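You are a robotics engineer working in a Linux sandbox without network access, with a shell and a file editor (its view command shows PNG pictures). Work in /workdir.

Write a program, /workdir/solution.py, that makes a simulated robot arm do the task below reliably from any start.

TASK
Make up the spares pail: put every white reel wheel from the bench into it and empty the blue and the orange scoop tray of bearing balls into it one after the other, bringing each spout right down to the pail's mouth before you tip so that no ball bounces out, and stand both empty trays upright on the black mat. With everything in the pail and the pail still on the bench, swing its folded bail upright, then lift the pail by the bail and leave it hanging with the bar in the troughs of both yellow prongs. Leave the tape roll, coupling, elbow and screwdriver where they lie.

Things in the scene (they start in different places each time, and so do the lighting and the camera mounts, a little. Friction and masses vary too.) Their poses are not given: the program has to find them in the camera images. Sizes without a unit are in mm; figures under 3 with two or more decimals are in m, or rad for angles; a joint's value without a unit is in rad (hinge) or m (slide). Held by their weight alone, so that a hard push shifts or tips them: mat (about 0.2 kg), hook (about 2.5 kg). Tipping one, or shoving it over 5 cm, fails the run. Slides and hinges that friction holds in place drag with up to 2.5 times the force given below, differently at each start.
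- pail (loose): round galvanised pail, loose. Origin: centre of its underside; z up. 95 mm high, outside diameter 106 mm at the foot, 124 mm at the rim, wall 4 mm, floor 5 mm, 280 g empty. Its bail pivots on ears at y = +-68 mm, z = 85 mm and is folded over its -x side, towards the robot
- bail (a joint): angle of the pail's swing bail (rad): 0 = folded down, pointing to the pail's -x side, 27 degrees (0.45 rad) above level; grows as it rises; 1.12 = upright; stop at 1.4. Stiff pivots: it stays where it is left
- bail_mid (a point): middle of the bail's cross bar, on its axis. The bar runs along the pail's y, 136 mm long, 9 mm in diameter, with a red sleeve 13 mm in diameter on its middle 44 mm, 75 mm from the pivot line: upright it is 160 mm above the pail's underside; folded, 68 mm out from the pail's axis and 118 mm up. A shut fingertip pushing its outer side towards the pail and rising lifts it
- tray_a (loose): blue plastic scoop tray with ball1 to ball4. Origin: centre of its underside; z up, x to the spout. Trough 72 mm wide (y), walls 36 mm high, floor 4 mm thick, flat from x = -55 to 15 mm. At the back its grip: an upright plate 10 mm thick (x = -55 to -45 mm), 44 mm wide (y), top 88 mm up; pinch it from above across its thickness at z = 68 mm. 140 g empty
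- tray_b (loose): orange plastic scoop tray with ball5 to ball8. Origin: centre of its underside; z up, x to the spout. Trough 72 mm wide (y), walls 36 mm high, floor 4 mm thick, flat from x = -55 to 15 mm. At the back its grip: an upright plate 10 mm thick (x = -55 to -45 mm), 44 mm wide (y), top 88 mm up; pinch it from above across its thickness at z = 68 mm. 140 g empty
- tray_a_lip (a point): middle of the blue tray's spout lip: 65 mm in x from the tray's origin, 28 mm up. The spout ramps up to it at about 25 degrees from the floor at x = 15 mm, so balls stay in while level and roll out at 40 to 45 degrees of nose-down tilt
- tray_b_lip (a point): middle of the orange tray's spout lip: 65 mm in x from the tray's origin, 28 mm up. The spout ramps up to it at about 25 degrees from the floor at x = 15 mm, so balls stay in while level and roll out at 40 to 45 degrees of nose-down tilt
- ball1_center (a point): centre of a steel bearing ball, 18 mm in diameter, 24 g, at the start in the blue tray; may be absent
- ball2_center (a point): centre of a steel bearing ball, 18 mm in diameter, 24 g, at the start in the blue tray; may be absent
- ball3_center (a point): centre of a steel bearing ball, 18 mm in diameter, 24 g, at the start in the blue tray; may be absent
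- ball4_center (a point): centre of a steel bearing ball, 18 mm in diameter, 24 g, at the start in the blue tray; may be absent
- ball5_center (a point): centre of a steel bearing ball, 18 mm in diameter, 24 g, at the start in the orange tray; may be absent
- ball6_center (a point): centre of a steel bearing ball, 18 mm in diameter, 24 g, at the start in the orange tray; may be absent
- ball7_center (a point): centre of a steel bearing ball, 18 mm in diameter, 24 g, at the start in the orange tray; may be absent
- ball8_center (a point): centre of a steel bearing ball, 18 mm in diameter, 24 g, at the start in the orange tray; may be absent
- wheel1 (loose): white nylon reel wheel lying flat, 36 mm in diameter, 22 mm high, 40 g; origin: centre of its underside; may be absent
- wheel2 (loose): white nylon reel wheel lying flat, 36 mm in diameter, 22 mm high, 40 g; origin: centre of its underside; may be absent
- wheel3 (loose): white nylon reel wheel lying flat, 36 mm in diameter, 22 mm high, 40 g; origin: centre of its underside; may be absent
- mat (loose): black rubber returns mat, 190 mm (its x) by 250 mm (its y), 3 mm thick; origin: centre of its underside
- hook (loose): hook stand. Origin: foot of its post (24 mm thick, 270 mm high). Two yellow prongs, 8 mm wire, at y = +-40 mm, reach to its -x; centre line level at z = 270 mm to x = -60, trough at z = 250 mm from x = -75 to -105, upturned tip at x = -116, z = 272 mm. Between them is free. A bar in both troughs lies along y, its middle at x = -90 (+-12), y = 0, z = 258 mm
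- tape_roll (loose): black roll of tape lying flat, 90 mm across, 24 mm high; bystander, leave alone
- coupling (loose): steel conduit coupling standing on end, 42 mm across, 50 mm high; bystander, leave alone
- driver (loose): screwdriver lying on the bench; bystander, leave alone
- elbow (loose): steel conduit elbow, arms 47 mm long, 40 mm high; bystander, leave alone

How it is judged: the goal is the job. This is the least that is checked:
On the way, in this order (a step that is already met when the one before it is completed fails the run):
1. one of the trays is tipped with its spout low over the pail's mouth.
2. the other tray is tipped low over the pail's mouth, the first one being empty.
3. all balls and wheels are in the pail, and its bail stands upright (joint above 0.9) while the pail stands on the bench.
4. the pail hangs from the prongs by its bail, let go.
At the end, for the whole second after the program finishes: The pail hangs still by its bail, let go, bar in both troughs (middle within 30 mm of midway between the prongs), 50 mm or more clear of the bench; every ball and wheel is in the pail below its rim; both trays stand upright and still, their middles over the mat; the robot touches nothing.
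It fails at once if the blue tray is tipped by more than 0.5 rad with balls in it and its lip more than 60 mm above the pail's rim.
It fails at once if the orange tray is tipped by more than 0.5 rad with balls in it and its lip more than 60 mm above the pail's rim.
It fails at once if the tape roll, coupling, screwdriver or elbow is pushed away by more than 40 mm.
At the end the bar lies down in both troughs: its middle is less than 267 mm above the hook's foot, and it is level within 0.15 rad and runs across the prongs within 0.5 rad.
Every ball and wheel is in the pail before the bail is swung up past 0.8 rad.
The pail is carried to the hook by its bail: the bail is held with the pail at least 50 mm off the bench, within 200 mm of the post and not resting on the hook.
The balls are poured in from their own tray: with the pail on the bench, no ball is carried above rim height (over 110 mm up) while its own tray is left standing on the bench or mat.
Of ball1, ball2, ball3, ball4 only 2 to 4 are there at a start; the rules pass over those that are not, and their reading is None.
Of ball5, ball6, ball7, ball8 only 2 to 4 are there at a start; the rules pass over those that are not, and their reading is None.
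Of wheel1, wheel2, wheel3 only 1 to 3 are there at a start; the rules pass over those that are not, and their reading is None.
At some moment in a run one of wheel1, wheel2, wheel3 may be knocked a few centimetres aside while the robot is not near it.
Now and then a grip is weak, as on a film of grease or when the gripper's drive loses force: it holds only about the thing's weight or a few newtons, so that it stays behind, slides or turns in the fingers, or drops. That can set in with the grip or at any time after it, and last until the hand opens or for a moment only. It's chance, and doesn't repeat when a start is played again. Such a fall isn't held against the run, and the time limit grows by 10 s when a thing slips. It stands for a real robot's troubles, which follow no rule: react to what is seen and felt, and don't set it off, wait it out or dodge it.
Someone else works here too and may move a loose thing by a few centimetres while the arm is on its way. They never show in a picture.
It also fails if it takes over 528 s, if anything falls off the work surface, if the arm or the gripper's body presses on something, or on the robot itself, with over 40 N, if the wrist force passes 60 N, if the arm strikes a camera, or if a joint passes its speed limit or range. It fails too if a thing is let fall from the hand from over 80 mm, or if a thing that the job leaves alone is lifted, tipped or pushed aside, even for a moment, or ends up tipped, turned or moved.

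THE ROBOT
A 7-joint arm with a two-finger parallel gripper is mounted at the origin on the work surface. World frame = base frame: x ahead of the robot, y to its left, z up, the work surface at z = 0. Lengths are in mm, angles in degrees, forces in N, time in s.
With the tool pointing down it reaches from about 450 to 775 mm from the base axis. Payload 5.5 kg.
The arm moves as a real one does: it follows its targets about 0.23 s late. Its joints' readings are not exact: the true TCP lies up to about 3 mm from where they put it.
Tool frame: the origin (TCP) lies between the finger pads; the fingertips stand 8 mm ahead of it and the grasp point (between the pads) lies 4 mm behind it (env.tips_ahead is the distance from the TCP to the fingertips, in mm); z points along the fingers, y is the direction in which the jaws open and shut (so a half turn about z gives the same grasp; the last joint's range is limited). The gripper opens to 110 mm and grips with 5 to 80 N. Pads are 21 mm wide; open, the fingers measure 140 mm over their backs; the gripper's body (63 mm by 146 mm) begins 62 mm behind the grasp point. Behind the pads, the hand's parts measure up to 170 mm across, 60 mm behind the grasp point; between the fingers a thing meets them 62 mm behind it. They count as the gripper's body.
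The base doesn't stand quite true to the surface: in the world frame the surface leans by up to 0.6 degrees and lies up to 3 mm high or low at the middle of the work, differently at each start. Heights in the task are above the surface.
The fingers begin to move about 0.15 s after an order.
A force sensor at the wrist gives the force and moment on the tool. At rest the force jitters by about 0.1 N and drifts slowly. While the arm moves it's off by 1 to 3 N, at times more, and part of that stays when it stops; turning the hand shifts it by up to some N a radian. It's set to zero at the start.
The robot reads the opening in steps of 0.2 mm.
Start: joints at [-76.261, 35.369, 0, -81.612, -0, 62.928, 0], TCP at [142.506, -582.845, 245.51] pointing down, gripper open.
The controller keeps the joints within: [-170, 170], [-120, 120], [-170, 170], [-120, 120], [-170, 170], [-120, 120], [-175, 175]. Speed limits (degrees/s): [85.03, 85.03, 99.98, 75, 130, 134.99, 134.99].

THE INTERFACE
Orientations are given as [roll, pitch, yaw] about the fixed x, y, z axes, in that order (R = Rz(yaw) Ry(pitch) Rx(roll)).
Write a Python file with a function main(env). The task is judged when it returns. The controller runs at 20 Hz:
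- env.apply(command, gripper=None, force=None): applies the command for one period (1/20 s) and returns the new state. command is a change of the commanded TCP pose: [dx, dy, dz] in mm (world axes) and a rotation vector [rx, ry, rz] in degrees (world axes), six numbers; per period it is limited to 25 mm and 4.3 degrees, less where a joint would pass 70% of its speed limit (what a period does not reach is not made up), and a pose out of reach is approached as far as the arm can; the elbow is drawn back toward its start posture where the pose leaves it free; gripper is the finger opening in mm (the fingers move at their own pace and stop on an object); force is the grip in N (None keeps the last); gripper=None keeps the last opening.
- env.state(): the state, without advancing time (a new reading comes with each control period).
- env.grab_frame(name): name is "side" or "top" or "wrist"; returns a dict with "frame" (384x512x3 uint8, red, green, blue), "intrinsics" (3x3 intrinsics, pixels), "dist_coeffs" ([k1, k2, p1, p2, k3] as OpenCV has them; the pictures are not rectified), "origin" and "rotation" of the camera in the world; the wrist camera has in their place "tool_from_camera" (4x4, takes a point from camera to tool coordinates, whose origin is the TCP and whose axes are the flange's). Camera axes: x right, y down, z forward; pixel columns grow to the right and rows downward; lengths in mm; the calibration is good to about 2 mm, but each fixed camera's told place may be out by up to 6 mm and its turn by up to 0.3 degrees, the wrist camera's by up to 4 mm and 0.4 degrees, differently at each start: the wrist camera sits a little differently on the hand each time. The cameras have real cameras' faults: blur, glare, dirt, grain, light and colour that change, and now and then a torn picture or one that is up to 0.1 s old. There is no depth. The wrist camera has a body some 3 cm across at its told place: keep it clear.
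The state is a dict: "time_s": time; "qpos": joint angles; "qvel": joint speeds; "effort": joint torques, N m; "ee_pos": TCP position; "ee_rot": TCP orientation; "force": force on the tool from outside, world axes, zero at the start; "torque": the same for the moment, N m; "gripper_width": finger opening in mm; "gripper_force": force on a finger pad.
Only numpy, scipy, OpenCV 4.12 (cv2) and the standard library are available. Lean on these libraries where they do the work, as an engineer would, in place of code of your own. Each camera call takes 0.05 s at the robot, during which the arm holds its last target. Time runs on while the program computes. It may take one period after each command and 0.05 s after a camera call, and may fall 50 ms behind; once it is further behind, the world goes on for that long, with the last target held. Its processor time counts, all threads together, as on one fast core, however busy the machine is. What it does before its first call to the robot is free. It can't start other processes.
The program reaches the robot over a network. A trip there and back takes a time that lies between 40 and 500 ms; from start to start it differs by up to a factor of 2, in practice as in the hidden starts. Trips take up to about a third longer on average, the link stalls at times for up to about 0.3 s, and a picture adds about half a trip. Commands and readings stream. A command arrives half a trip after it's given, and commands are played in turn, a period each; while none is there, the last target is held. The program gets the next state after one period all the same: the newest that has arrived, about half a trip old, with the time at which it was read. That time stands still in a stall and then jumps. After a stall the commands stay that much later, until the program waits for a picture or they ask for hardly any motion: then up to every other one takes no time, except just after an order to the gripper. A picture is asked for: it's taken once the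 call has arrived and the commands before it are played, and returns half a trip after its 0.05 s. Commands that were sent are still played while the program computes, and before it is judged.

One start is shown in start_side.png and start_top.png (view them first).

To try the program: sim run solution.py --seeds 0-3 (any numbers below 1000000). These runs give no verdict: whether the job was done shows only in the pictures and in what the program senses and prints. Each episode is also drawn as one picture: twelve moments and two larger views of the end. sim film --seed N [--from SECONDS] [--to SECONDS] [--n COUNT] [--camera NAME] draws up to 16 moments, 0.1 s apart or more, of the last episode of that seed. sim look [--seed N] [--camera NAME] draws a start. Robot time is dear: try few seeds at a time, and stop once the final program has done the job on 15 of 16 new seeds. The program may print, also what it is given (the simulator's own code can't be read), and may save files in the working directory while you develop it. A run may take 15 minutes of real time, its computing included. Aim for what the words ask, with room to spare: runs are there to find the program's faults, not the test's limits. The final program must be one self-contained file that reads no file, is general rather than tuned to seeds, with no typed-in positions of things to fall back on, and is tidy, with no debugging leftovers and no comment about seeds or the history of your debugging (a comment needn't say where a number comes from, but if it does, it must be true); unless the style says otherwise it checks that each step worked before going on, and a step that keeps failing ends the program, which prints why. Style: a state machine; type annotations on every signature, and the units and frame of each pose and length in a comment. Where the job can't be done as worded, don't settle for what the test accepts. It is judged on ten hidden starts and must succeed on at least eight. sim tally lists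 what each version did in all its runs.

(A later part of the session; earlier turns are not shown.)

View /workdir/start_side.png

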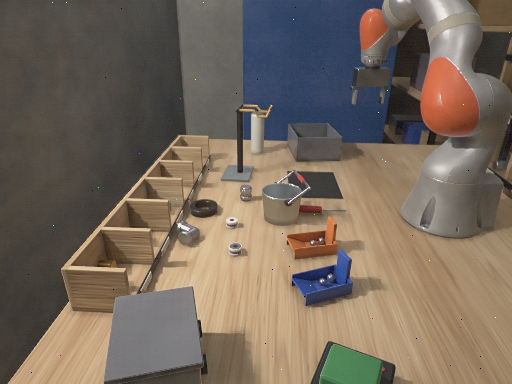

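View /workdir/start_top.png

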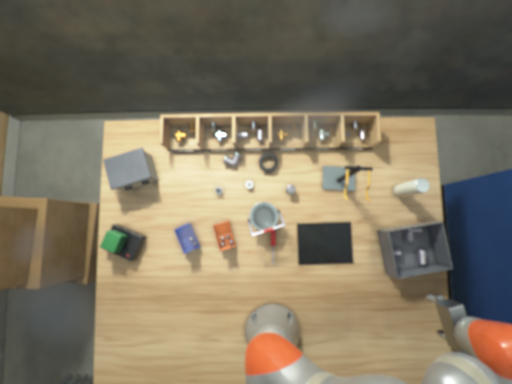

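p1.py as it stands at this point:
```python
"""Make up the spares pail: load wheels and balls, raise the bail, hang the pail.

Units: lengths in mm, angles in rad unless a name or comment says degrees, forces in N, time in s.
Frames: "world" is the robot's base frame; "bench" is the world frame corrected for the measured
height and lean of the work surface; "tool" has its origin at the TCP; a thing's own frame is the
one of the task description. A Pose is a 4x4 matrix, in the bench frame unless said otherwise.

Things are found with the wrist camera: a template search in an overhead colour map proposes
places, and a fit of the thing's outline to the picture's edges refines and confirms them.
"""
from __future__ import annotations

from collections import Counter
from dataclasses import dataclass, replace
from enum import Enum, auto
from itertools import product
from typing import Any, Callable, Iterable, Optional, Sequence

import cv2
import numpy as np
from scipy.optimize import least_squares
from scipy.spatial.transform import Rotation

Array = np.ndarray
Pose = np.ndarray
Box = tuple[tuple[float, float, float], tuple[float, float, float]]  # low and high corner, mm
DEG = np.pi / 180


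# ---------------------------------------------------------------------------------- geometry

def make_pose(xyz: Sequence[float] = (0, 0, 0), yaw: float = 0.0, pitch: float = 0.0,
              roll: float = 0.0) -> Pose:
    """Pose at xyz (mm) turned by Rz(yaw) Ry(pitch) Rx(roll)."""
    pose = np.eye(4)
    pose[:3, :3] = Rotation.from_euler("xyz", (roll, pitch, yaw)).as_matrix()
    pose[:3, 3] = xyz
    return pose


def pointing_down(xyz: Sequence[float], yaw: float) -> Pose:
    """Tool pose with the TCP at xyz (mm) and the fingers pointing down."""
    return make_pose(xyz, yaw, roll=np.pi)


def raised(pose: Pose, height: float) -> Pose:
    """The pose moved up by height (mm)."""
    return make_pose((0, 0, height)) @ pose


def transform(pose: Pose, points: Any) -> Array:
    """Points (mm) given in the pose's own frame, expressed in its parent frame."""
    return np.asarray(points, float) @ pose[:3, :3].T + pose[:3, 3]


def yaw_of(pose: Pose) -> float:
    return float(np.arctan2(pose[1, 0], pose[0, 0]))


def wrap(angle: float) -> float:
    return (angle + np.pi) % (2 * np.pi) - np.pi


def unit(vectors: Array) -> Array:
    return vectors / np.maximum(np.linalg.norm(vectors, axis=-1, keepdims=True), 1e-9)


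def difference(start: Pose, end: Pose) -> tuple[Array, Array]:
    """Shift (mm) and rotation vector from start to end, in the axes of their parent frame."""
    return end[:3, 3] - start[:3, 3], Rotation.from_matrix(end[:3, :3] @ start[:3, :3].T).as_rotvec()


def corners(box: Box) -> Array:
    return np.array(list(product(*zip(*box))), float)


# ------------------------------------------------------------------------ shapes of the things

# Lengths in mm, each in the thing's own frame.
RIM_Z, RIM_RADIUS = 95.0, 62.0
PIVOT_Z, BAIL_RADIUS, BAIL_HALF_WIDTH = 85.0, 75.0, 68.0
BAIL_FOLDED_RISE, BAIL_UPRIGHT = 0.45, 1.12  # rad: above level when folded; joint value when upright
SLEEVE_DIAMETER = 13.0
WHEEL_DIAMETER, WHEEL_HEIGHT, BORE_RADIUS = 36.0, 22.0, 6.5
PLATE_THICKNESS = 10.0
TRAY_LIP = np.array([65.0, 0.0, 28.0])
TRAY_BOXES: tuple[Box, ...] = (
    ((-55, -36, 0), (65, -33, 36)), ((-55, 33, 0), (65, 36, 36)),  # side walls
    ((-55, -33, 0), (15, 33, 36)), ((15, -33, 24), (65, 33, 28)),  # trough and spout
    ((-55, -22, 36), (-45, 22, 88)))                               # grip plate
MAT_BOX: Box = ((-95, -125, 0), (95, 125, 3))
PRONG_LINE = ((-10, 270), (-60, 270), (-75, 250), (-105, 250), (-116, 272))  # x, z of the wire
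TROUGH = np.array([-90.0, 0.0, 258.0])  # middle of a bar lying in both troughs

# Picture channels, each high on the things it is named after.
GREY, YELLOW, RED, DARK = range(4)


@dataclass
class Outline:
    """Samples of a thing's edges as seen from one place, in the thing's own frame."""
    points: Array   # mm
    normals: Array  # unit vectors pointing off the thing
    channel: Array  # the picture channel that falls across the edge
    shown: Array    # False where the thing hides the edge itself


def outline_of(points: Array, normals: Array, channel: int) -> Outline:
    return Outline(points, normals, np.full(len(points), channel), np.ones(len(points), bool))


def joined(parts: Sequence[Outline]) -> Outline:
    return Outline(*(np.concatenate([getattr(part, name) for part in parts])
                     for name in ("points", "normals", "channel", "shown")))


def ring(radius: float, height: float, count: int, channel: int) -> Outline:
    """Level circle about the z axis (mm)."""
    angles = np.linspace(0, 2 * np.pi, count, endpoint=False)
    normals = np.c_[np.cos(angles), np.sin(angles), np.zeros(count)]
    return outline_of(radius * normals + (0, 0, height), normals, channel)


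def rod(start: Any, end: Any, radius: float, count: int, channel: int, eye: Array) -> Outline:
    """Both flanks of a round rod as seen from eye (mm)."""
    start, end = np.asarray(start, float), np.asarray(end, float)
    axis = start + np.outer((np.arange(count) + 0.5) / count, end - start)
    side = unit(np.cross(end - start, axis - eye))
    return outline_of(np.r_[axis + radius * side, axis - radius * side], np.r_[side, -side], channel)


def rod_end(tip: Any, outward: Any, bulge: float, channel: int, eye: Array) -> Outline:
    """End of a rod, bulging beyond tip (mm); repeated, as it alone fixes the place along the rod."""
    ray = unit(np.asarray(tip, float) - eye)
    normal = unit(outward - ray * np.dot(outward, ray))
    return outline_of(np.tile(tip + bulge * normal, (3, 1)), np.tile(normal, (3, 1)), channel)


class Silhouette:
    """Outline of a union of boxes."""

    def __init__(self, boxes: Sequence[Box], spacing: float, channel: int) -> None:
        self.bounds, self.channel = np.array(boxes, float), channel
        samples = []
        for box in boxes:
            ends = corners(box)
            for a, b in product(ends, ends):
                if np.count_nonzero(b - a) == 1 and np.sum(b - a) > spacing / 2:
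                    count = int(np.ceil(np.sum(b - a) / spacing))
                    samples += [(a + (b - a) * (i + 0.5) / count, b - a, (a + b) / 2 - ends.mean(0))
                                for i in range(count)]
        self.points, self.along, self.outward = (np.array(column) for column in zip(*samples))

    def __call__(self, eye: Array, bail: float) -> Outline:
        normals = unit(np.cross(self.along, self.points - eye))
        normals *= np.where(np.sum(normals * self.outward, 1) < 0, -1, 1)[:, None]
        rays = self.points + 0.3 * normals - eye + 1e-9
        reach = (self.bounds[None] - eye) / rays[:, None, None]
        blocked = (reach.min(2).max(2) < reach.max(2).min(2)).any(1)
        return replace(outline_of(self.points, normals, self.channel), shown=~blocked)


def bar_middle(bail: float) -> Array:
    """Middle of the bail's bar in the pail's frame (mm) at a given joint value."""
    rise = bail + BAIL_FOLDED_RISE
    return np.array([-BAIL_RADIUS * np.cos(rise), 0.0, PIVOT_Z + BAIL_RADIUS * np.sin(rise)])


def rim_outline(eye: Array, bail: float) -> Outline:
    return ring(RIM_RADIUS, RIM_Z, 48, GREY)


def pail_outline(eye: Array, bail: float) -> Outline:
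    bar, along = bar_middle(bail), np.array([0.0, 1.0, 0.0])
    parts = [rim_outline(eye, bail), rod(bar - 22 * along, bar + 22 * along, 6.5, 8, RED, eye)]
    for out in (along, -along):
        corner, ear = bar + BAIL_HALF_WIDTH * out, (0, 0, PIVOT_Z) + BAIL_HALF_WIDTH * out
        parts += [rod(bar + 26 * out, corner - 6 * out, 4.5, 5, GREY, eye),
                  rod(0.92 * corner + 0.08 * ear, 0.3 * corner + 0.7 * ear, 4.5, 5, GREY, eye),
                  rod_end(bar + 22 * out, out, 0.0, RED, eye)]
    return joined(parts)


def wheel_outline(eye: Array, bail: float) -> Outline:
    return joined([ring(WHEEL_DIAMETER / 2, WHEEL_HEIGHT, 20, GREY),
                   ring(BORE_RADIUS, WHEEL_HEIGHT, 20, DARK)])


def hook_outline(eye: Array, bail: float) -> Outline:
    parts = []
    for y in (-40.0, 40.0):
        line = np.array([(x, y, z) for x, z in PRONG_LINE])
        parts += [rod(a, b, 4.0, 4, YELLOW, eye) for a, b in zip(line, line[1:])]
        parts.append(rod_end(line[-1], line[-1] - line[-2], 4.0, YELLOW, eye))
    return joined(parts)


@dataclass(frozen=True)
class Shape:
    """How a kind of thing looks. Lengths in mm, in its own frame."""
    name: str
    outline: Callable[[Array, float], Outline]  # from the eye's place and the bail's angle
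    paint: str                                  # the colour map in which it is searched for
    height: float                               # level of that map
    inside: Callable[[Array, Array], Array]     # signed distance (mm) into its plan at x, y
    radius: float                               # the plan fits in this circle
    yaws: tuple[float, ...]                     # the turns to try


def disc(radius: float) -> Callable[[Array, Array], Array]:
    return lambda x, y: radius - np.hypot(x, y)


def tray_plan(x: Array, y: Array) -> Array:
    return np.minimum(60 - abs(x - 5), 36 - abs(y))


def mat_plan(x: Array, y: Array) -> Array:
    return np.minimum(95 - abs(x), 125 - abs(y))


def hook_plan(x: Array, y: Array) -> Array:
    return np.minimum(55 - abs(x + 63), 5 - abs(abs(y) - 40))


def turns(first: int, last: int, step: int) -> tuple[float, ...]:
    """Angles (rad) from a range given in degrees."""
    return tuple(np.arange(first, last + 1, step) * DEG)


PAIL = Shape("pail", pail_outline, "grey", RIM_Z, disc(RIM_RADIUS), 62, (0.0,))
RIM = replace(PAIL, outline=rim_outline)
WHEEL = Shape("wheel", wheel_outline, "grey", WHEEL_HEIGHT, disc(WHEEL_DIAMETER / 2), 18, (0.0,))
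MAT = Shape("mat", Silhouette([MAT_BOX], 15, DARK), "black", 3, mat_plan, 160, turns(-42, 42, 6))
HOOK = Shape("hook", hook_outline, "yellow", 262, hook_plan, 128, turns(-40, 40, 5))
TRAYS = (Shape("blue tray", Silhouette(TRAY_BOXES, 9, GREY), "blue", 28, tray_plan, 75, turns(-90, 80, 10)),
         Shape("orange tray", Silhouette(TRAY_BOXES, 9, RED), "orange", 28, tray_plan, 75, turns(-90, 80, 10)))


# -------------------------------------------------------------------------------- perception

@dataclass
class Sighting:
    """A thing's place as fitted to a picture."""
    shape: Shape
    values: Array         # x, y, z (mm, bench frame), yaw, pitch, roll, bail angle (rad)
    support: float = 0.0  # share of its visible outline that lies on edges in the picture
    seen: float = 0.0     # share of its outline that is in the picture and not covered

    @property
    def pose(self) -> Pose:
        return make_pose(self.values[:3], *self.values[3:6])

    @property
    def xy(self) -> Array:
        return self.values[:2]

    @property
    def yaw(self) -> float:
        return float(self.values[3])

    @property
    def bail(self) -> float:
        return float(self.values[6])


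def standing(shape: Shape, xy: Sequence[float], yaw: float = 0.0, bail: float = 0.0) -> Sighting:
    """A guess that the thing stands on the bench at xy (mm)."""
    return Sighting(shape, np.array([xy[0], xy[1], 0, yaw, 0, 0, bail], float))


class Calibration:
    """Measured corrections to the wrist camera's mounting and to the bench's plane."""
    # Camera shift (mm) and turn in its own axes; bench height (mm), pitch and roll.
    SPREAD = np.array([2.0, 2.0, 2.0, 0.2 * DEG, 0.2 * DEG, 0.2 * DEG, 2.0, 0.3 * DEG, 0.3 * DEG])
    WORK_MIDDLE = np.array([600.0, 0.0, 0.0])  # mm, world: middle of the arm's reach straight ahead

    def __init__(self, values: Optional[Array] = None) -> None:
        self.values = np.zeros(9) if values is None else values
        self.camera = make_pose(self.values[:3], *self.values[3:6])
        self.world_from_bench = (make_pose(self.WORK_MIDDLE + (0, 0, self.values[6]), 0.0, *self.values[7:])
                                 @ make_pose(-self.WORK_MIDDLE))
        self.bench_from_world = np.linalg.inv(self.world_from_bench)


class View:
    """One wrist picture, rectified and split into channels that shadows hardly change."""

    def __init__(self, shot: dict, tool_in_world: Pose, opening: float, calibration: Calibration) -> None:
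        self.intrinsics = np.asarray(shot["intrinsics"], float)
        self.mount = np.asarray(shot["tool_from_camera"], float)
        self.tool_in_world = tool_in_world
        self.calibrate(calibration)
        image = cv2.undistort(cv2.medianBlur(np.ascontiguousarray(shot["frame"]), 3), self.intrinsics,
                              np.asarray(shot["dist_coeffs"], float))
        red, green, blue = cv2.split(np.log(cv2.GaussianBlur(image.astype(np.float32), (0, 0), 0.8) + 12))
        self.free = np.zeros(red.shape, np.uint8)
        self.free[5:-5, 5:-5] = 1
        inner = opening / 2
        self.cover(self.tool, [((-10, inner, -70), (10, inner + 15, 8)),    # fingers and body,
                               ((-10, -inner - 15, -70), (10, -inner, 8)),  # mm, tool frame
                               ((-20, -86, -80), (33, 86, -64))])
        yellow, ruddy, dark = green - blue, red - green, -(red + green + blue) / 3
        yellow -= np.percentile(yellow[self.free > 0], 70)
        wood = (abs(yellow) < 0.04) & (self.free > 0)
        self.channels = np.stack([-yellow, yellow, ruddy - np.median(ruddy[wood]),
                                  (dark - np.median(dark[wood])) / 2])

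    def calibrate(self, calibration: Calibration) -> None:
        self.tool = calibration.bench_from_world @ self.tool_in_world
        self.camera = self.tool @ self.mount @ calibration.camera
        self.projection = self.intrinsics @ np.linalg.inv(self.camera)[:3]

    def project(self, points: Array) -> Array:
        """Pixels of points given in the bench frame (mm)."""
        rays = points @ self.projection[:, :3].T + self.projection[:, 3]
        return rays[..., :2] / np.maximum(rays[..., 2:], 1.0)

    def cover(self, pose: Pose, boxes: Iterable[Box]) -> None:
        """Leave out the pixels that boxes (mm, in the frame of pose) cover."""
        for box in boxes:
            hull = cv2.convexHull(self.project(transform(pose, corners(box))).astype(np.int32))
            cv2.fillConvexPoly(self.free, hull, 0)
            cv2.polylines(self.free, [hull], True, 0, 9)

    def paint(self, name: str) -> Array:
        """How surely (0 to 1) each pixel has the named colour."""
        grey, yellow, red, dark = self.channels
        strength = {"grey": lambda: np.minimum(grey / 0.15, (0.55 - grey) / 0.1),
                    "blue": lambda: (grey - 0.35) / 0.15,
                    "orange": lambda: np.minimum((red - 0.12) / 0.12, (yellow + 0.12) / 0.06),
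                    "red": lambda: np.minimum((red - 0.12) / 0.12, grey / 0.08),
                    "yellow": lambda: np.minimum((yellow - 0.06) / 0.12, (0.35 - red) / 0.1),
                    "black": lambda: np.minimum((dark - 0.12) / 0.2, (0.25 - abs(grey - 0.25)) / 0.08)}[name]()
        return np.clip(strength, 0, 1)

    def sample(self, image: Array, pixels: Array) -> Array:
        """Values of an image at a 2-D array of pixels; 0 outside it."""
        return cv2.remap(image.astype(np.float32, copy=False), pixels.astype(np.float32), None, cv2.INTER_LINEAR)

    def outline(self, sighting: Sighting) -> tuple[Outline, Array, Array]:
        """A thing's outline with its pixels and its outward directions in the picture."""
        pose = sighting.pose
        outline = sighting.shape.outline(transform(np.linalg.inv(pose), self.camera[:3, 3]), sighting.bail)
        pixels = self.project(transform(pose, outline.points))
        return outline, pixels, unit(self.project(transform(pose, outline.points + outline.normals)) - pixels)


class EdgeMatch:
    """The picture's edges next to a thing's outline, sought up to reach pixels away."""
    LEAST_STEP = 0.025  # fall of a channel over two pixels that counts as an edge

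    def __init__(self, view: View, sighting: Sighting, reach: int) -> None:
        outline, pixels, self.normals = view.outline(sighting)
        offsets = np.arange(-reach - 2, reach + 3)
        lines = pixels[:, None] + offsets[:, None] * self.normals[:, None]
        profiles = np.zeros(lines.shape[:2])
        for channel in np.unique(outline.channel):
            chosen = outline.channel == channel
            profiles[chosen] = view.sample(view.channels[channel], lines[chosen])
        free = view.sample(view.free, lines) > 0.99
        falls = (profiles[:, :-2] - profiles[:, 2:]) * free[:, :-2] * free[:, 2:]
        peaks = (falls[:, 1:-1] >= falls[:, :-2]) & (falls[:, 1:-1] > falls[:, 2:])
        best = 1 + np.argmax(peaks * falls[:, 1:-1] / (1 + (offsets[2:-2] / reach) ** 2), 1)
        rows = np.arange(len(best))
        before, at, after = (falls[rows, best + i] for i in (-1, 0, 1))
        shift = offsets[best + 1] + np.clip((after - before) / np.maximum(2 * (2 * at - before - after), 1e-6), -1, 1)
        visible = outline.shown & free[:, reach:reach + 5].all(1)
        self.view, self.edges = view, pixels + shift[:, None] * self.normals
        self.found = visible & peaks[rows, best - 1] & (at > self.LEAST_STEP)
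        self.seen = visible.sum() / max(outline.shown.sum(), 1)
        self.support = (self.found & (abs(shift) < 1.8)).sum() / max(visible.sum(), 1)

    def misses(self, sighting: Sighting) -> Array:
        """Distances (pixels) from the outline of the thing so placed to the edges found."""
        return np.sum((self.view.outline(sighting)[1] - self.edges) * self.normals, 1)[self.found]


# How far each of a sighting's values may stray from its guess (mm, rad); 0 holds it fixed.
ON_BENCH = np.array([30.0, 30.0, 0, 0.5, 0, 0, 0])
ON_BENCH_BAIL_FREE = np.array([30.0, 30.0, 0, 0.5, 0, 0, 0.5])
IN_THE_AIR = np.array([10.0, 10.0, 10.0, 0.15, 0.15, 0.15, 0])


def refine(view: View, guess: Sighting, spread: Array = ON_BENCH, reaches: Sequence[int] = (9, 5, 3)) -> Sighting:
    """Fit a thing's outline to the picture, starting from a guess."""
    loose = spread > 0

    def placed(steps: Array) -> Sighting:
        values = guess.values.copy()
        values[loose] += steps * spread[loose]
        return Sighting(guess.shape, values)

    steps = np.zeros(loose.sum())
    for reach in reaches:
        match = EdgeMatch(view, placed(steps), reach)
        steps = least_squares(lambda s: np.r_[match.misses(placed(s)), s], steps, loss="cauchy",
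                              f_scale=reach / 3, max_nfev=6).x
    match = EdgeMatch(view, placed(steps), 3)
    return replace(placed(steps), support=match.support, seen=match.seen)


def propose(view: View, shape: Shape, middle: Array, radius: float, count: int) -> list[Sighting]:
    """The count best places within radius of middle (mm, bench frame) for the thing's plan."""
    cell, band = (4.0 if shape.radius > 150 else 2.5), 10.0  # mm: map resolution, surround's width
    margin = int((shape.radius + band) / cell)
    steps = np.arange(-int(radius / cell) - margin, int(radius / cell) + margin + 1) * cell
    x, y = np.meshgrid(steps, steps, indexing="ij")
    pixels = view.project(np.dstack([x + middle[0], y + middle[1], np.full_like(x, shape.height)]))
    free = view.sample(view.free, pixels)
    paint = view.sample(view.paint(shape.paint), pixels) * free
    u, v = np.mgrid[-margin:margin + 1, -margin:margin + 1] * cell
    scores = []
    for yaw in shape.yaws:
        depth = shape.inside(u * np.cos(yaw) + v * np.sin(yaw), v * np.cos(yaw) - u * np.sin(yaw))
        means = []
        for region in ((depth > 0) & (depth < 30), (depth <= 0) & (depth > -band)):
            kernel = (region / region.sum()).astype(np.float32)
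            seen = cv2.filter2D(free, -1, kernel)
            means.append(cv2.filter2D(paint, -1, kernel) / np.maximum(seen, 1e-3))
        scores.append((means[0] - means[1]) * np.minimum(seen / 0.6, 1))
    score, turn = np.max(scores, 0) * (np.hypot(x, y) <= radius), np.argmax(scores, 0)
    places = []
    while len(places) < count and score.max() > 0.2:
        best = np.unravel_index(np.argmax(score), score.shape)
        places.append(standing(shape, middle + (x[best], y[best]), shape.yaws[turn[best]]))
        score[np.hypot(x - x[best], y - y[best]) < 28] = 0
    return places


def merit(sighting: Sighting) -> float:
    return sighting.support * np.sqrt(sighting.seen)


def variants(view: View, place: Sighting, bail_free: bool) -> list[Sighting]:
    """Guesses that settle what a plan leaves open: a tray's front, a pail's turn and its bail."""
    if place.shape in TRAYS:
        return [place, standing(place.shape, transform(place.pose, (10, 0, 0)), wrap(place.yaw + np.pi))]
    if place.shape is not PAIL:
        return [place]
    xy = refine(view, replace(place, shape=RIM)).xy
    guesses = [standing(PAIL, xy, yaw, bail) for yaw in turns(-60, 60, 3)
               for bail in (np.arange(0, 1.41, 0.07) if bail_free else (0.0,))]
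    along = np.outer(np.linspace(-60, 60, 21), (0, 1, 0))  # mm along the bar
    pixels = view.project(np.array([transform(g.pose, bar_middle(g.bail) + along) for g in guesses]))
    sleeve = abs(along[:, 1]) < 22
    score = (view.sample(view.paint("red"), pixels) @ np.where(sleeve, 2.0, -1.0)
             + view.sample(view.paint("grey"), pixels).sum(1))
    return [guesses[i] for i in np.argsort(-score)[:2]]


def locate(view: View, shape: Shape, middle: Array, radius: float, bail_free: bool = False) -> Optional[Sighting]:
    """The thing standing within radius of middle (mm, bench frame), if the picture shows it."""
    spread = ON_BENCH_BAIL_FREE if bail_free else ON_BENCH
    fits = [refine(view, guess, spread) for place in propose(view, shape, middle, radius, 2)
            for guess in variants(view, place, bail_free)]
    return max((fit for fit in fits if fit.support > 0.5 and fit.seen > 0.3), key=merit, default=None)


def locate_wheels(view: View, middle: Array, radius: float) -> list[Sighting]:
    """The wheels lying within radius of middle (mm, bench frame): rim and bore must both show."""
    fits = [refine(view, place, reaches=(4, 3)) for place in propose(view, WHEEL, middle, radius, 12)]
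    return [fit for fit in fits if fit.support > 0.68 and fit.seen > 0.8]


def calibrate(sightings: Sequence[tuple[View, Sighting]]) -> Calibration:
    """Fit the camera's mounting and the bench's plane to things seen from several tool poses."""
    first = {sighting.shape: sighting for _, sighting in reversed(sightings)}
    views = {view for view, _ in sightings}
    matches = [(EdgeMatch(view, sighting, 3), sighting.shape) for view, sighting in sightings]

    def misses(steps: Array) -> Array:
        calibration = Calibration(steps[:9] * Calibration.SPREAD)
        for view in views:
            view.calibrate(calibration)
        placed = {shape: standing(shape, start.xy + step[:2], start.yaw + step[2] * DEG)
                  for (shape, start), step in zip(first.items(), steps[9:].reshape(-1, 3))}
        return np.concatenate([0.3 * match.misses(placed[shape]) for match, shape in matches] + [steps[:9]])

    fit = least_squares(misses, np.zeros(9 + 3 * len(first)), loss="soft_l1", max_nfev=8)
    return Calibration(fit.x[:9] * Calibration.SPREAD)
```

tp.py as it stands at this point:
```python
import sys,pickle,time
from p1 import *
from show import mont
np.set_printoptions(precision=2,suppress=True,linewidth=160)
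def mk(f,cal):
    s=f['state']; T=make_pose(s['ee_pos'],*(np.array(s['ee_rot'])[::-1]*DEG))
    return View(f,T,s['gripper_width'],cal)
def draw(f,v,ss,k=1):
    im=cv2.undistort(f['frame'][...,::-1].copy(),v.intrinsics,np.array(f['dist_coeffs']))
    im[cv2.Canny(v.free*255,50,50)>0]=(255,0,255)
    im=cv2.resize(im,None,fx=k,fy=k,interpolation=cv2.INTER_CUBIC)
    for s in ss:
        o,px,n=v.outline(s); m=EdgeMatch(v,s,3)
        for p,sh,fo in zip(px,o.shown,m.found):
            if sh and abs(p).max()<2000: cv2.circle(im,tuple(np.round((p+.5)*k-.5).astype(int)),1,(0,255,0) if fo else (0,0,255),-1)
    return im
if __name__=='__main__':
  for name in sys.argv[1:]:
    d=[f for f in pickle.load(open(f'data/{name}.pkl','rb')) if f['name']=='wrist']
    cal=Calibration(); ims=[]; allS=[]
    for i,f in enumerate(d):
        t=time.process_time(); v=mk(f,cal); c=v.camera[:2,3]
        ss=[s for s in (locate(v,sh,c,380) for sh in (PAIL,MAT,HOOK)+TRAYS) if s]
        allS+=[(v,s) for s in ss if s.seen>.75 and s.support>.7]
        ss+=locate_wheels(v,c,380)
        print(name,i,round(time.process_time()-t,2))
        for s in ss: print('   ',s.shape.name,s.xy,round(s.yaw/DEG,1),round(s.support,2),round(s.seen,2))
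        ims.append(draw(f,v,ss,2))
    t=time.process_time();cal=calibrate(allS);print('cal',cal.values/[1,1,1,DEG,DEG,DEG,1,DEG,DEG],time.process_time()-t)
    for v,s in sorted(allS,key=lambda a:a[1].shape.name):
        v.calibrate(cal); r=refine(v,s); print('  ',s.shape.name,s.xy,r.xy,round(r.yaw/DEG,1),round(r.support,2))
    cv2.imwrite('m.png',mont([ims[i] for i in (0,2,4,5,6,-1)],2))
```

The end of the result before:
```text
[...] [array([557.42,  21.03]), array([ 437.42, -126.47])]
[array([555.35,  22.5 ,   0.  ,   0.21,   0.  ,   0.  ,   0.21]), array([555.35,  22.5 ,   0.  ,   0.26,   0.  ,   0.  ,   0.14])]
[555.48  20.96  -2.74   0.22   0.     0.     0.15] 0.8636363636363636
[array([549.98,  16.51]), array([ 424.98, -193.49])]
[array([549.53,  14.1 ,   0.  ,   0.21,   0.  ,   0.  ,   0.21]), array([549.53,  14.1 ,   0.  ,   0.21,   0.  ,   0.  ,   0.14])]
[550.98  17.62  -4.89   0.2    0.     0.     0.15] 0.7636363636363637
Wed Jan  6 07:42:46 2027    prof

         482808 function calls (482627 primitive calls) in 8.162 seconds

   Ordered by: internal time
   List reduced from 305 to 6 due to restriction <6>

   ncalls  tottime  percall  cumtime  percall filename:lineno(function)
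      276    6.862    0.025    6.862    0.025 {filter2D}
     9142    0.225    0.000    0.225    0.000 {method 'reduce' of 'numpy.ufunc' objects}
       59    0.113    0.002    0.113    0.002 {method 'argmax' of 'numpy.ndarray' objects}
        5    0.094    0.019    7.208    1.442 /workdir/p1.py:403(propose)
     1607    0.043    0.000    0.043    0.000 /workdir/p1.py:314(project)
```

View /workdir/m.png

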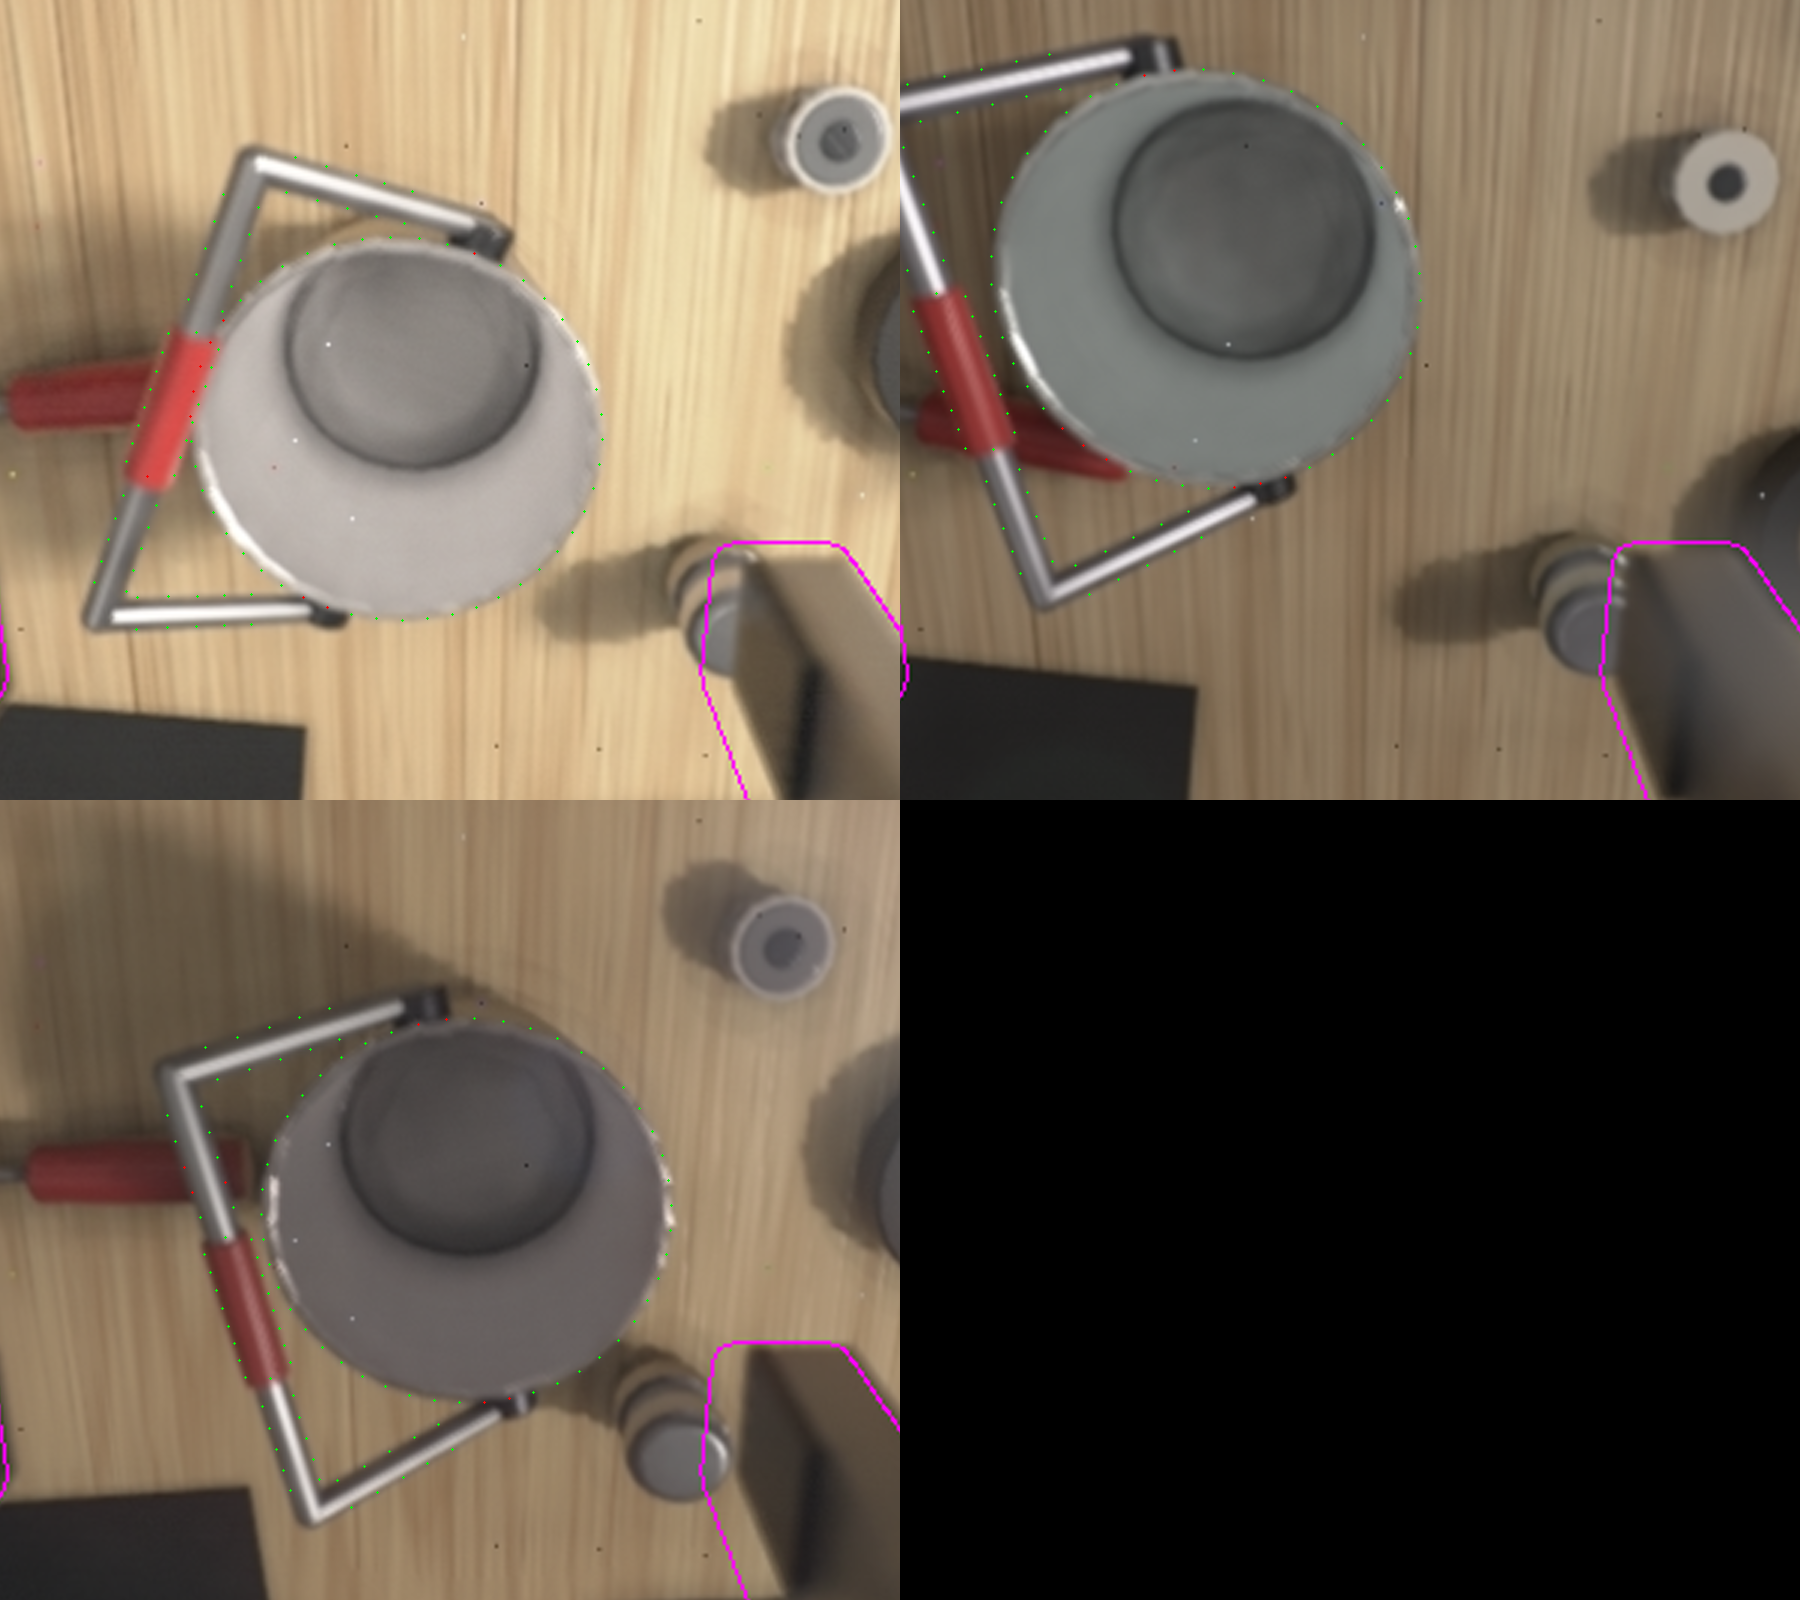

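```bash
cd /workdir; python3 - <<'E'
s=open('p1.py').read()
a=s.index("    cell, band = (4.0"); b=s.index("    score, turn = np.max")
s=s[:a]+'''    cell, band = shape.cell, 10.0  # mm; the band around the plan should lack its colour
    margin = int((shape.radius + band) / cell)
    size = fft.next_fast_len(2 * (int(radius / cell) + margin) + 1, real=True)
    x, y = (np.mgrid[:size, :size] - size // 2) * cell
    pixels = view.project(np.dstack([x + middle[0], y + middle[1], np.full_like(x, shape.height)]))
    free = view.sample(view.free, pixels)
    spectra = fft.rfft2(np.stack([view.sample(view.paint(shape.paint), pixels) * free, free]))
    scores = []
    for yaw in shape.yaws:
        depth = shape.inside(x * np.cos(yaw) + y * np.sin(yaw), y * np.cos(yaw) - x * np.sin(yaw))
        means = []
        for region in ((depth > 0) & (depth < 30), (depth <= 0) & (depth > -band)):
            kernel = fft.rfft2(fft.ifftshift(region / np.float32(region.sum())))
            painted, seen = fft.irfft2(spectra * kernel.conj(), (size, size))
            means.append(painted / np.maximum(seen, 0.05))
        scores.append((means[0] - means[1]) * np.minimum(seen / 0.6, 1))
'''+s[b:]
s=s.replace("from scipy.optimize","from scipy import fft\nfrom scipy.optimize")
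s=s.replace("    inside: Callable[[Array, Array], Array]     #","    cell: float                                 # resolution of that map\n    inside: Callable[[Array, Array], Array]     #")
s=s.replace('RIM_Z, disc(','RIM_Z, 3, disc(').replace('WHEEL_HEIGHT, disc(','WHEEL_HEIGHT, 2, disc(').replace('"black", 3,','"black", 3, 6,').replace('262, hook','262, 3, hook').replace('28, tray_plan','28, 4, tray_plan')
s=s.replace("def variants(view: View, place: Sighting, bail_free: bool)","def variants(view: View, place: Sighting)")
s=s.replace("""    guesses = [standing(PAIL, xy, yaw, bail) for yaw in turns(-60, 60, 3)
               for bail in (np.arange(0, 1.41, 0.07) if bail_free else (0.0,))]
    along = np.outer(np.linspace(-60, 60, 21), (0, 1, 0))  # mm along the bar
    pixels = view.project(np.array([transform(g.pose, bar_middle(g.bail) + along) for g in guesses]))
""","""    yaws, bails = turns(-75, 75, 3), np.arange(0, 1.41, 0.07)
    guesses = [standing(PAIL, xy, yaw, bail) for yaw, bail in product(yaws, bails)]
    along = np.outer(np.linspace(-60, 60, 21), (0, 1, 0))  # mm along the bar
    bars = np.concatenate([bar_middle(bail) + along for bail in bails])
    pixels = view.project(np.array([transform(make_pose((*xy, 0), yaw), bars) for yaw in yaws]))
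    pixels = pixels.reshape(len(guesses), len(along), 2)
""")
s=s.replace("radius: float, bail_free: bool = False) ->","radius: float) ->").replace("""    spread = ON_BENCH_BAIL_FREE if bail_free else ON_BENCH
    fits = [refine(view, guess, spread) for place in propose(view, shape, middle, radius, 2)
            for guess in variants(view, place, bail_free)]""","""    fits = [refine(view, guess) for place in propose(view, shape, middle, radius, 3 if radius > 100 else 1)
            for guess in variants(view, place)]""")
s=s.replace("""ON_BENCH = np.array([30.0, 30.0, 0, 0.5, 0, 0, 0])
ON_BENCH_BAIL_FREE = np.array([30.0, 30.0, 0, 0.5, 0, 0, 0.5])
""","ON_BENCH = np.array([30.0, 30.0, 0, 0.5, 0, 0, 0.5])\n")
s=s.replace("""start.yaw + step[2] * DEG)
                  for (shape, start), step in zip(first.items(), steps[9:].reshape(-1, 3))}""","""start.yaw + step[2] * DEG, start.bail + step[3] * DEG)
                  for (shape, start), step in zip(first.items(), steps[9:].reshape(-1, 4))}""").replace("9 + 3 * len(first)","9 + 4 * len(first)").replace("+ [steps[:9]])","\n                              + [steps[:9], 0.01 * steps[9:]])")
open('p1.py','w').write(s)
E
cat > t3.py <<'E'
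from tp import *
import p1
for name in ('s0','s8','s9','s11'):
  d=[f for f in pickle.load(open(f'data/{name}.pkl','rb')) if f['name']=='wrist']
  vs=[mk(f,Calibration()) for f in d]; S=[]
  for v in vs:
    S+=[(v,s) for s in (locate(v,sh,v.camera[:2,3],380) for sh in (PAIL,MAT,HOOK)+TRAYS) if s and s.seen>.75 and s.support>.7]
  cal=calibrate(S)
  for v,s in S:
    v.calibrate(cal)
    if s.shape is PAIL:
      r=refine(v,s); m=EdgeMatch(v,r,4); o,px,n=v.outline(r); e=np.sum((m.edges-px)*n,1)*np.linalg.norm(v.camera[:3,3]-r.values[:3]-[0,0,100])/348; e[~m.found]=np.nan
      md=lambda a,b:round(float(np.nanmedian(e[a:b])),1)
      print(name,r.values,'rim',md(0,48),'sleeve',md(48,56),md(56,64),'bar',md(64,69),md(69,74),'arm',md(74,79),md(79,84),'|',md(97,102),md(102,107),'ends',md(84,87),md(107,110))
E
OMP_NUM_THREADS=1 python3 t3.py 2>/dev/null; OMP_NUM_THREADS=1 python3 tp.py s8 s9 old s11
```

```text
s0 [534.25  18.18   0.    -0.38   0.     0.     0.14] rim 0.1 sleeve -0.3 -0.3 bar -0.2 -0.6 arm 0.2 -2.0 | -0.0 -0.1 ends -1.0 0.8
s0 [533.51  19.36   0.    -0.39   0.     0.     0.2 ] rim -0.1 sleeve -0.5 -0.5 bar 0.5 -0.4 arm -0.7 -0.8 | -0.8 -1.4 ends -2.5 3.1
s0 [534.2   18.5    0.    -0.38   0.     0.     0.16] rim -0.1 sleeve -1.4 -0.8 bar -0.1 0.1 arm -1.0 -1.0 | -1.9 -0.3 ends -2.1 3.0
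s0 [533.58  17.31   0.    -0.41   0.     0.     0.18] rim -0.1 sleeve 0.0 -1.0 bar 1.3 -2.1 arm -0.3 -0.3 | -0.1 1.1 ends 0.7 -0.6
s8 [511.59  61.22   0.     0.23   0.     0.     0.23] rim 0.8 sleeve 0.3 0.2 bar 0.1 -1.0 arm -0.6 -0.5 | 0.0 1.0 ends 0.3 -0.9
s8 [509.93  62.74   0.     0.23   0.     0.     0.2 ] rim 0.3 sleeve -0.2 -0.2 bar 1.0 0.4 arm 0.1 -0.7 | -1.4 -0.0 ends -1.7 1.2
s9 [553.95  19.16   0.     0.22   0.     0.     0.14] rim -0.2 sleeve -0.5 -0.4 bar 0.0 -1.0 arm -0.4 -0.6 | -1.9 -0.3 ends 0.6 -0.5
s9 [552.85  20.19   0.     0.23   0.     0.     0.22] rim -0.3 sleeve -0.2 -1.1 bar -0.4 -1.2 arm -0.2 0.1 | -0.5 -2.5 ends -1.1 0.2
s9 [553.33  19.3    0.     0.23   0.     0.     0.16] rim -0.3 sleeve -0.3 -0.8 bar 0.1 0.4 arm 0.0 -0.0 | -1.1 -0.3 ends -2.0 1.2
s9 [553.13  17.94   0.     0.21   0.     0.     0.17] rim -0.3 sleeve -0.5 -1.1 bar -0.1 -2.2 arm -0.9 -0.8 | -0.9 -0.6 ends 2.4 -1.2
s11 [510.95  28.78   0.     0.19   0.     0.     0.  ] rim -0.0 sleeve -0.3 -0.3 bar 0.4 -0.1 arm -0.9 -0.2 | -0.6 -1.0 ends 0.2 -1.0
s11 [510.07  30.79   0.     0.2    0.     0.     0.02] rim -0.4 sleeve -0.5 -0.6 bar nan nan arm nan 0.1 | -1.3 -1.5 ends nan 0.3
s8 0 2.38
    pail [515.11  59.51] 4.9 0.76 0.38
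    mat [ 376.41 -251.21] -6.8 0.98 1.0
    hook [ 658.11 -324.5 ] -3.1 0.81 0.84
s8 1 2.3
    pail [510.75  61.47] 12.8 0.93 1.0
    mat [ 372.34 -249.38] -7.0 1.0 0.8
    blue tray [433.8  221.72] -24.5 0.89 0.68
    wheel [655.   196.24] 1.3 0.82 1.0
    wheel [680.87  82.69] 0.7 1.0 1.0
s8 2 2.68
    pail [506.88  63.37] 12.1 0.83 0.65
    blue tray [429.31 221.63] -23.3 0.97 1.0
    orange tray [436.82 369.8 ] -18.9 0.93 1.0
    wheel [657.48 273.32] 2.8 1.0 1.0
    wheel [676.81  85.04] -2.0 0.92 1.0
s8 3 2.86
    blue tray [430.79 221.24] -23.0 0.97 0.54
    orange tray [457.65 366.99] 159.1 0.59 0.3
    wheel [677.86  84.13] -6.4 0.82 1.0
    wheel [658.78 272.72] 5.5 0.88 1.0
s8 4 1.8
    blue tray [428.03 222.48] -22.7 0.91 0.77
    orange tray [445.66 369.46] 160.9 0.79 1.0
    wheel [656.23 273.61] 7.9 0.98 1.0
s8 5 2.42
    pail [509.7   61.82] 12.6 0.89 1.0
    blue tray [466.   237.22] -113.2 1.0 0.44
    wheel [680.39  83.43] -2.7 0.92 1.0
s8 6 2.77
    pail [510.08  59.79] 13.0 0.7 0.75
    mat [ 372.14 -251.39] -7.0 1.0 0.49
    blue tray [441.28 238.98] -21.2 0.63 0.3
    wheel [680.57  81.45] 8.8 0.85 1.0
s8 7 2.01
    mat [ 378.82 -250.99] -6.8 0.68 1.0
    hook [ 653.65 -338.85] -13.5 0.63 0.54
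cal [-0.55 -1.21 -1.9  -0.34  0.13  0.05 -1.05 -0.99 -0.21] 1.6821767189999974
   blue tray [429.31 221.63] [428.9  220.22] -22.9 0.98
   blue tray [428.03 222.48] [427.62 220.61] -22.3 0.89
   hook [ 658.11 -324.5 ] [ 664.3  -325.07] -2.3 0.88
   mat [ 376.41 -251.21] [ 375.83 -252.57] -6.5 0.98
   mat [ 372.34 -249.38] [ 374.05 -253.37] -6.3 1.0
   orange tray [436.82 369.8 ] [434.18 370.77] -18.3 0.96
   orange tray [445.66 369.46] [444.94 370.45] 160.9 0.8
   pail [510.75  61.47] [511.59  61.22] 13.2 0.88
   pail [509.7   61.82] [509.93  62.74] 13.4 0.85
s9 0 2.43
    mat [ 379.  -276.2] 4.5 0.92 0.88
    hook [ 672.62 -282.73] 3.6 0.91 1.0
s9 1 2.93
    pail [557.06  16.81] 11.9 0.9 1.0
    mat [ 375.15 -272.07] 4.4 0.89 0.77
    orange tray [470.76 231.29] -29.0 0.98 0.73
    wheel [665.2   89.76] 6.3 1.0 1.0
    wheel [647.78 192.58] 7.9 0.9 1.0
    wheel [600.04 310.34] 13.1 0.88 1.0
    wheel [452.07 222.63] -9.1 0.72 1.0
s9 2 3.16
    pail [553.99  19.33] 12.3 0.85 1.0
    blue tray [437.29 375.56] -27.6 0.94 1.0
    orange tray [469.2  232.83] -28.4 0.95 1.0
    wheel [597.16 311.51] 1.4 0.92 1.0
    wheel [645.   194.44] -0.5 1.0 1.0
    wheel [450.16 231.67] 6.4 0.7 1.0
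    wheel [662.34  92.41] 5.1 0.88 1.0
s9 3 3.07
    blue tray [454.59 365.4 ] 151.1 0.62 0.34
    orange tray [470.54 231.16] -28.4 0.85 0.69
    wheel [662.15  91.04] -1.6 0.9 1.0
    wheel [597.53 310.08] 5.7 0.82 1.0
    wheel [645.19 193.  ] 1.0 0.9 1.0
s9 4 1.85
    blue tray [436.88 380.08] -28.3 0.88 0.88
    orange tray [468.61 237.24] -29.4 0.63 0.97
    wheel [595.36 316.29] -8.4 0.9 1.0
s9 5 2.2
    pail [555.46  21.52] 12.4 0.79 1.0
    wheel [663.94  95.29] 3.8 0.88 1.0
s9 6 2.43
    pail [549.57  14.99] 11.6 0.73 1.0
    mat [ 369.83 -275.33] 4.3 1.0 0.41
    orange tray [488.2  232.68] -118.0 0.62 0.39
    wheel [658.96  87.93] -8.4 0.95 1.0
    wheel [641.7  189.39] 9.7 0.95 1.0
s9 7 2.43
    mat [ 378.94 -269.54] 4.5 1.0 0.92
    hook [ 673.84 -278.52] 3.4 0.97 0.96
cal [-3.54  0.43 -0.71 -0.41  0.16 -0.26 -0.84 -0.27 -0.12] 2.5416424339999963
   blue tray [437.29 375.56] [431.86 378.03] -27.3 0.96
   blue tray [436.88 380.08] [432.76 377.57] -28.1 0.91
   hook [ 672.62 -282.73] [ 671.51 -280.06] 4.2 0.91
   hook [ 673.84 -278.52] [ 672.45 -280.31] 3.9 0.96
   mat [ 379.  -276.2] [ 374.76 -274.59] 4.8 0.91
   mat [ 375.15 -272.07] [ 374.13 -273.56] 5.0 1.0
   mat [ 378.94 -269.54] [ 375.28 -273.43] 4.9 1.0
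   orange tray [469.2  232.83] [465.57 234.16] -28.0 0.95
   pail [557.06  16.81] [553.95  19.16] 12.4 0.9
   pail [553.99  19.33] [552.85  20.19] 13.0 0.88
   pail [555.46  21.52] [553.33  19.3 ] 13.1 0.85
   pail [549.57  14.99] [553.13  17.94] 12.0 0.81
old 0 2.14
    mat [ 398.45 -240.7 ] -0.8 0.98 1.0
    hook [ 659.38 -328.26] 6.2 0.76 1.0
old 1 2.35
    mat [ 401.47 -241.91] -0.8 1.0 0.99
    hook [ 662.29 -330.15] 6.0 0.99 1.0
old 2 2.48
    pail [524.72  60.87] 19.8 0.86 1.0
    mat [ 395.9 -239.5] -0.8 1.0 0.68
    orange tray [434.26 236.74] -10.6 0.82 0.53
    wheel [669.58  86.37] 1.5 0.9 1.0
old 3 2.01
    pail [523.12  58.25] 20.4 0.71 1.0
    wheel [667.85  83.75] -4.6 0.9 1.0
old 4 2.68
    pail [524.31  60.99] -26.9 0.54 0.54
    orange tray [429.36 237.88] 168.7 0.89 0.63
    wheel [668.47  87.3 ] 4.4 1.0 1.0
old 5 2.95
    pail [522.93  61.06] 3.2 0.52 0.55
    blue tray [403.69 388.37] 2.5 0.91 0.71
    orange tray [432.53 235.48] -9.4 0.92 1.0
old 6 2.14
    blue tray [403.05 384.77] 1.6 0.82 0.5
    orange tray [430.05 232.68] -9.9 0.79 0.84
cal [ 1.87 -0.55 -0.46 -0.01  0.08  0.02 -0.26 -0.31  0.03] 1.7685809379999995
   hook [ 659.38 -328.26] [ 661.17 -330.25] 6.4 0.74
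   hook [ 662.29 -330.15] [ 661.6  -330.67] 6.1 0.99
   mat [ 398.45 -240.7 ] [ 398.58 -243.2 ] -0.8 0.98
   mat [ 401.47 -241.91] [ 398.7  -242.84] -0.8 1.0
   orange tray [432.53 235.48] [432.82 233.15] -9.3 0.9
   orange tray [430.05 232.68] [432.46 232.93] -9.7 0.85
   pail [524.72  60.87] [525.65  58.71] 19.8 0.85
   pail [523.12  58.25] [525.63  59.05] 20.5 0.75
s11 0 2.36
    pail [513.35  19.56] 10.4 0.79 0.39
    mat [ 394.03 -273.54] -7.6 0.6 0.95
    hook [ 677.69 -275.3 ] 6.3 0.89 1.0
s11 1 2.94
    pail [510.65  25.18] 10.1 0.93 1.0
    mat [ 389.84 -268.83] -8.2 0.61 0.82
    blue tray [410.15 214.89] 19.0 0.81 0.83
    wheel [657.66  82.42] 2.2 1.0 1.0
    wheel [622.71 217.79] 15.1 0.85 1.0
    wheel [595.65 317.71] 11.2 0.9 1.0
s11 2 3.31
    pail [508.06  28.87] 11.3 0.88 0.75
    blue tray [407.81 219.3 ] 19.2 0.92 1.0
    orange tray [454.09 374.88] 9.9 0.86 1.0
    wheel [592.46 321.69] 2.3 0.9 1.0
    wheel [654.62  86.33] -0.2 0.98 1.0
    wheel [619.92 221.28] -0.8 1.0 1.0
s11 3 2.78
    blue tray [410.1  217.62] 18.7 0.9 0.46
    orange tray [469.2  374.75] -171.1 0.8 0.34
    wheel [621.35 220.33] -1.1 0.88 1.0
    wheel [655.71  86.15] -4.4 0.95 1.0
    wheel [594.7  320.09] 15.0 0.85 1.0
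s11 4 1.77
    blue tray [410.77 222.4 ] 19.9 0.61 0.69
    orange tray [457.76 378.11] 10.6 0.73 1.0
    wheel [594.58 325.11] 11.5 0.98 1.0
s11 5 1.72
    pail [515.12  27.65] 10.8 0.67 1.0
    blue tray [422.12 219.73] -161.2 0.81 0.37
    wheel [715.83  99.06] 0.6 0.98 1.0
s11 6 1.9
    pail [507.35  27.64] 11.5 0.62 0.72
    mat [ 387.9  -265.68] -8.3 0.86 0.41
s11 7 1.68
    mat [ 404.11 -270.74] -8.2 0.62 1.0
    hook [ 681.67 -273.05] 6.5 0.94 0.94
cal [-2.34 -2.02 -3.56 -0.4  -0.18 -0.09 -1.51 -0.12 -0.14] 1.3883914849999996
   blue tray [410.15 214.89] [407.68 220.7 ] 19.7 0.96
   blue tray [407.81 219.3 ] [407.02 222.56] 19.9 0.94
   hook [ 677.69 -275.3 ] [ 678.94 -272.31] 7.0 0.83
   hook [ 681.67 -273.05] [ 679.22 -271.94] 7.1 0.94
   orange tray [454.09 374.88] [453.27 380.15] 10.5 1.0
   orange tray [457.76 378.11] [454.01 380.95] 11.3 0.74
   pail [510.65  25.18] [510.95  28.78] 10.9 0.92
   pail [508.06  28.87] [510.07  30.79] 11.4 0.9
```

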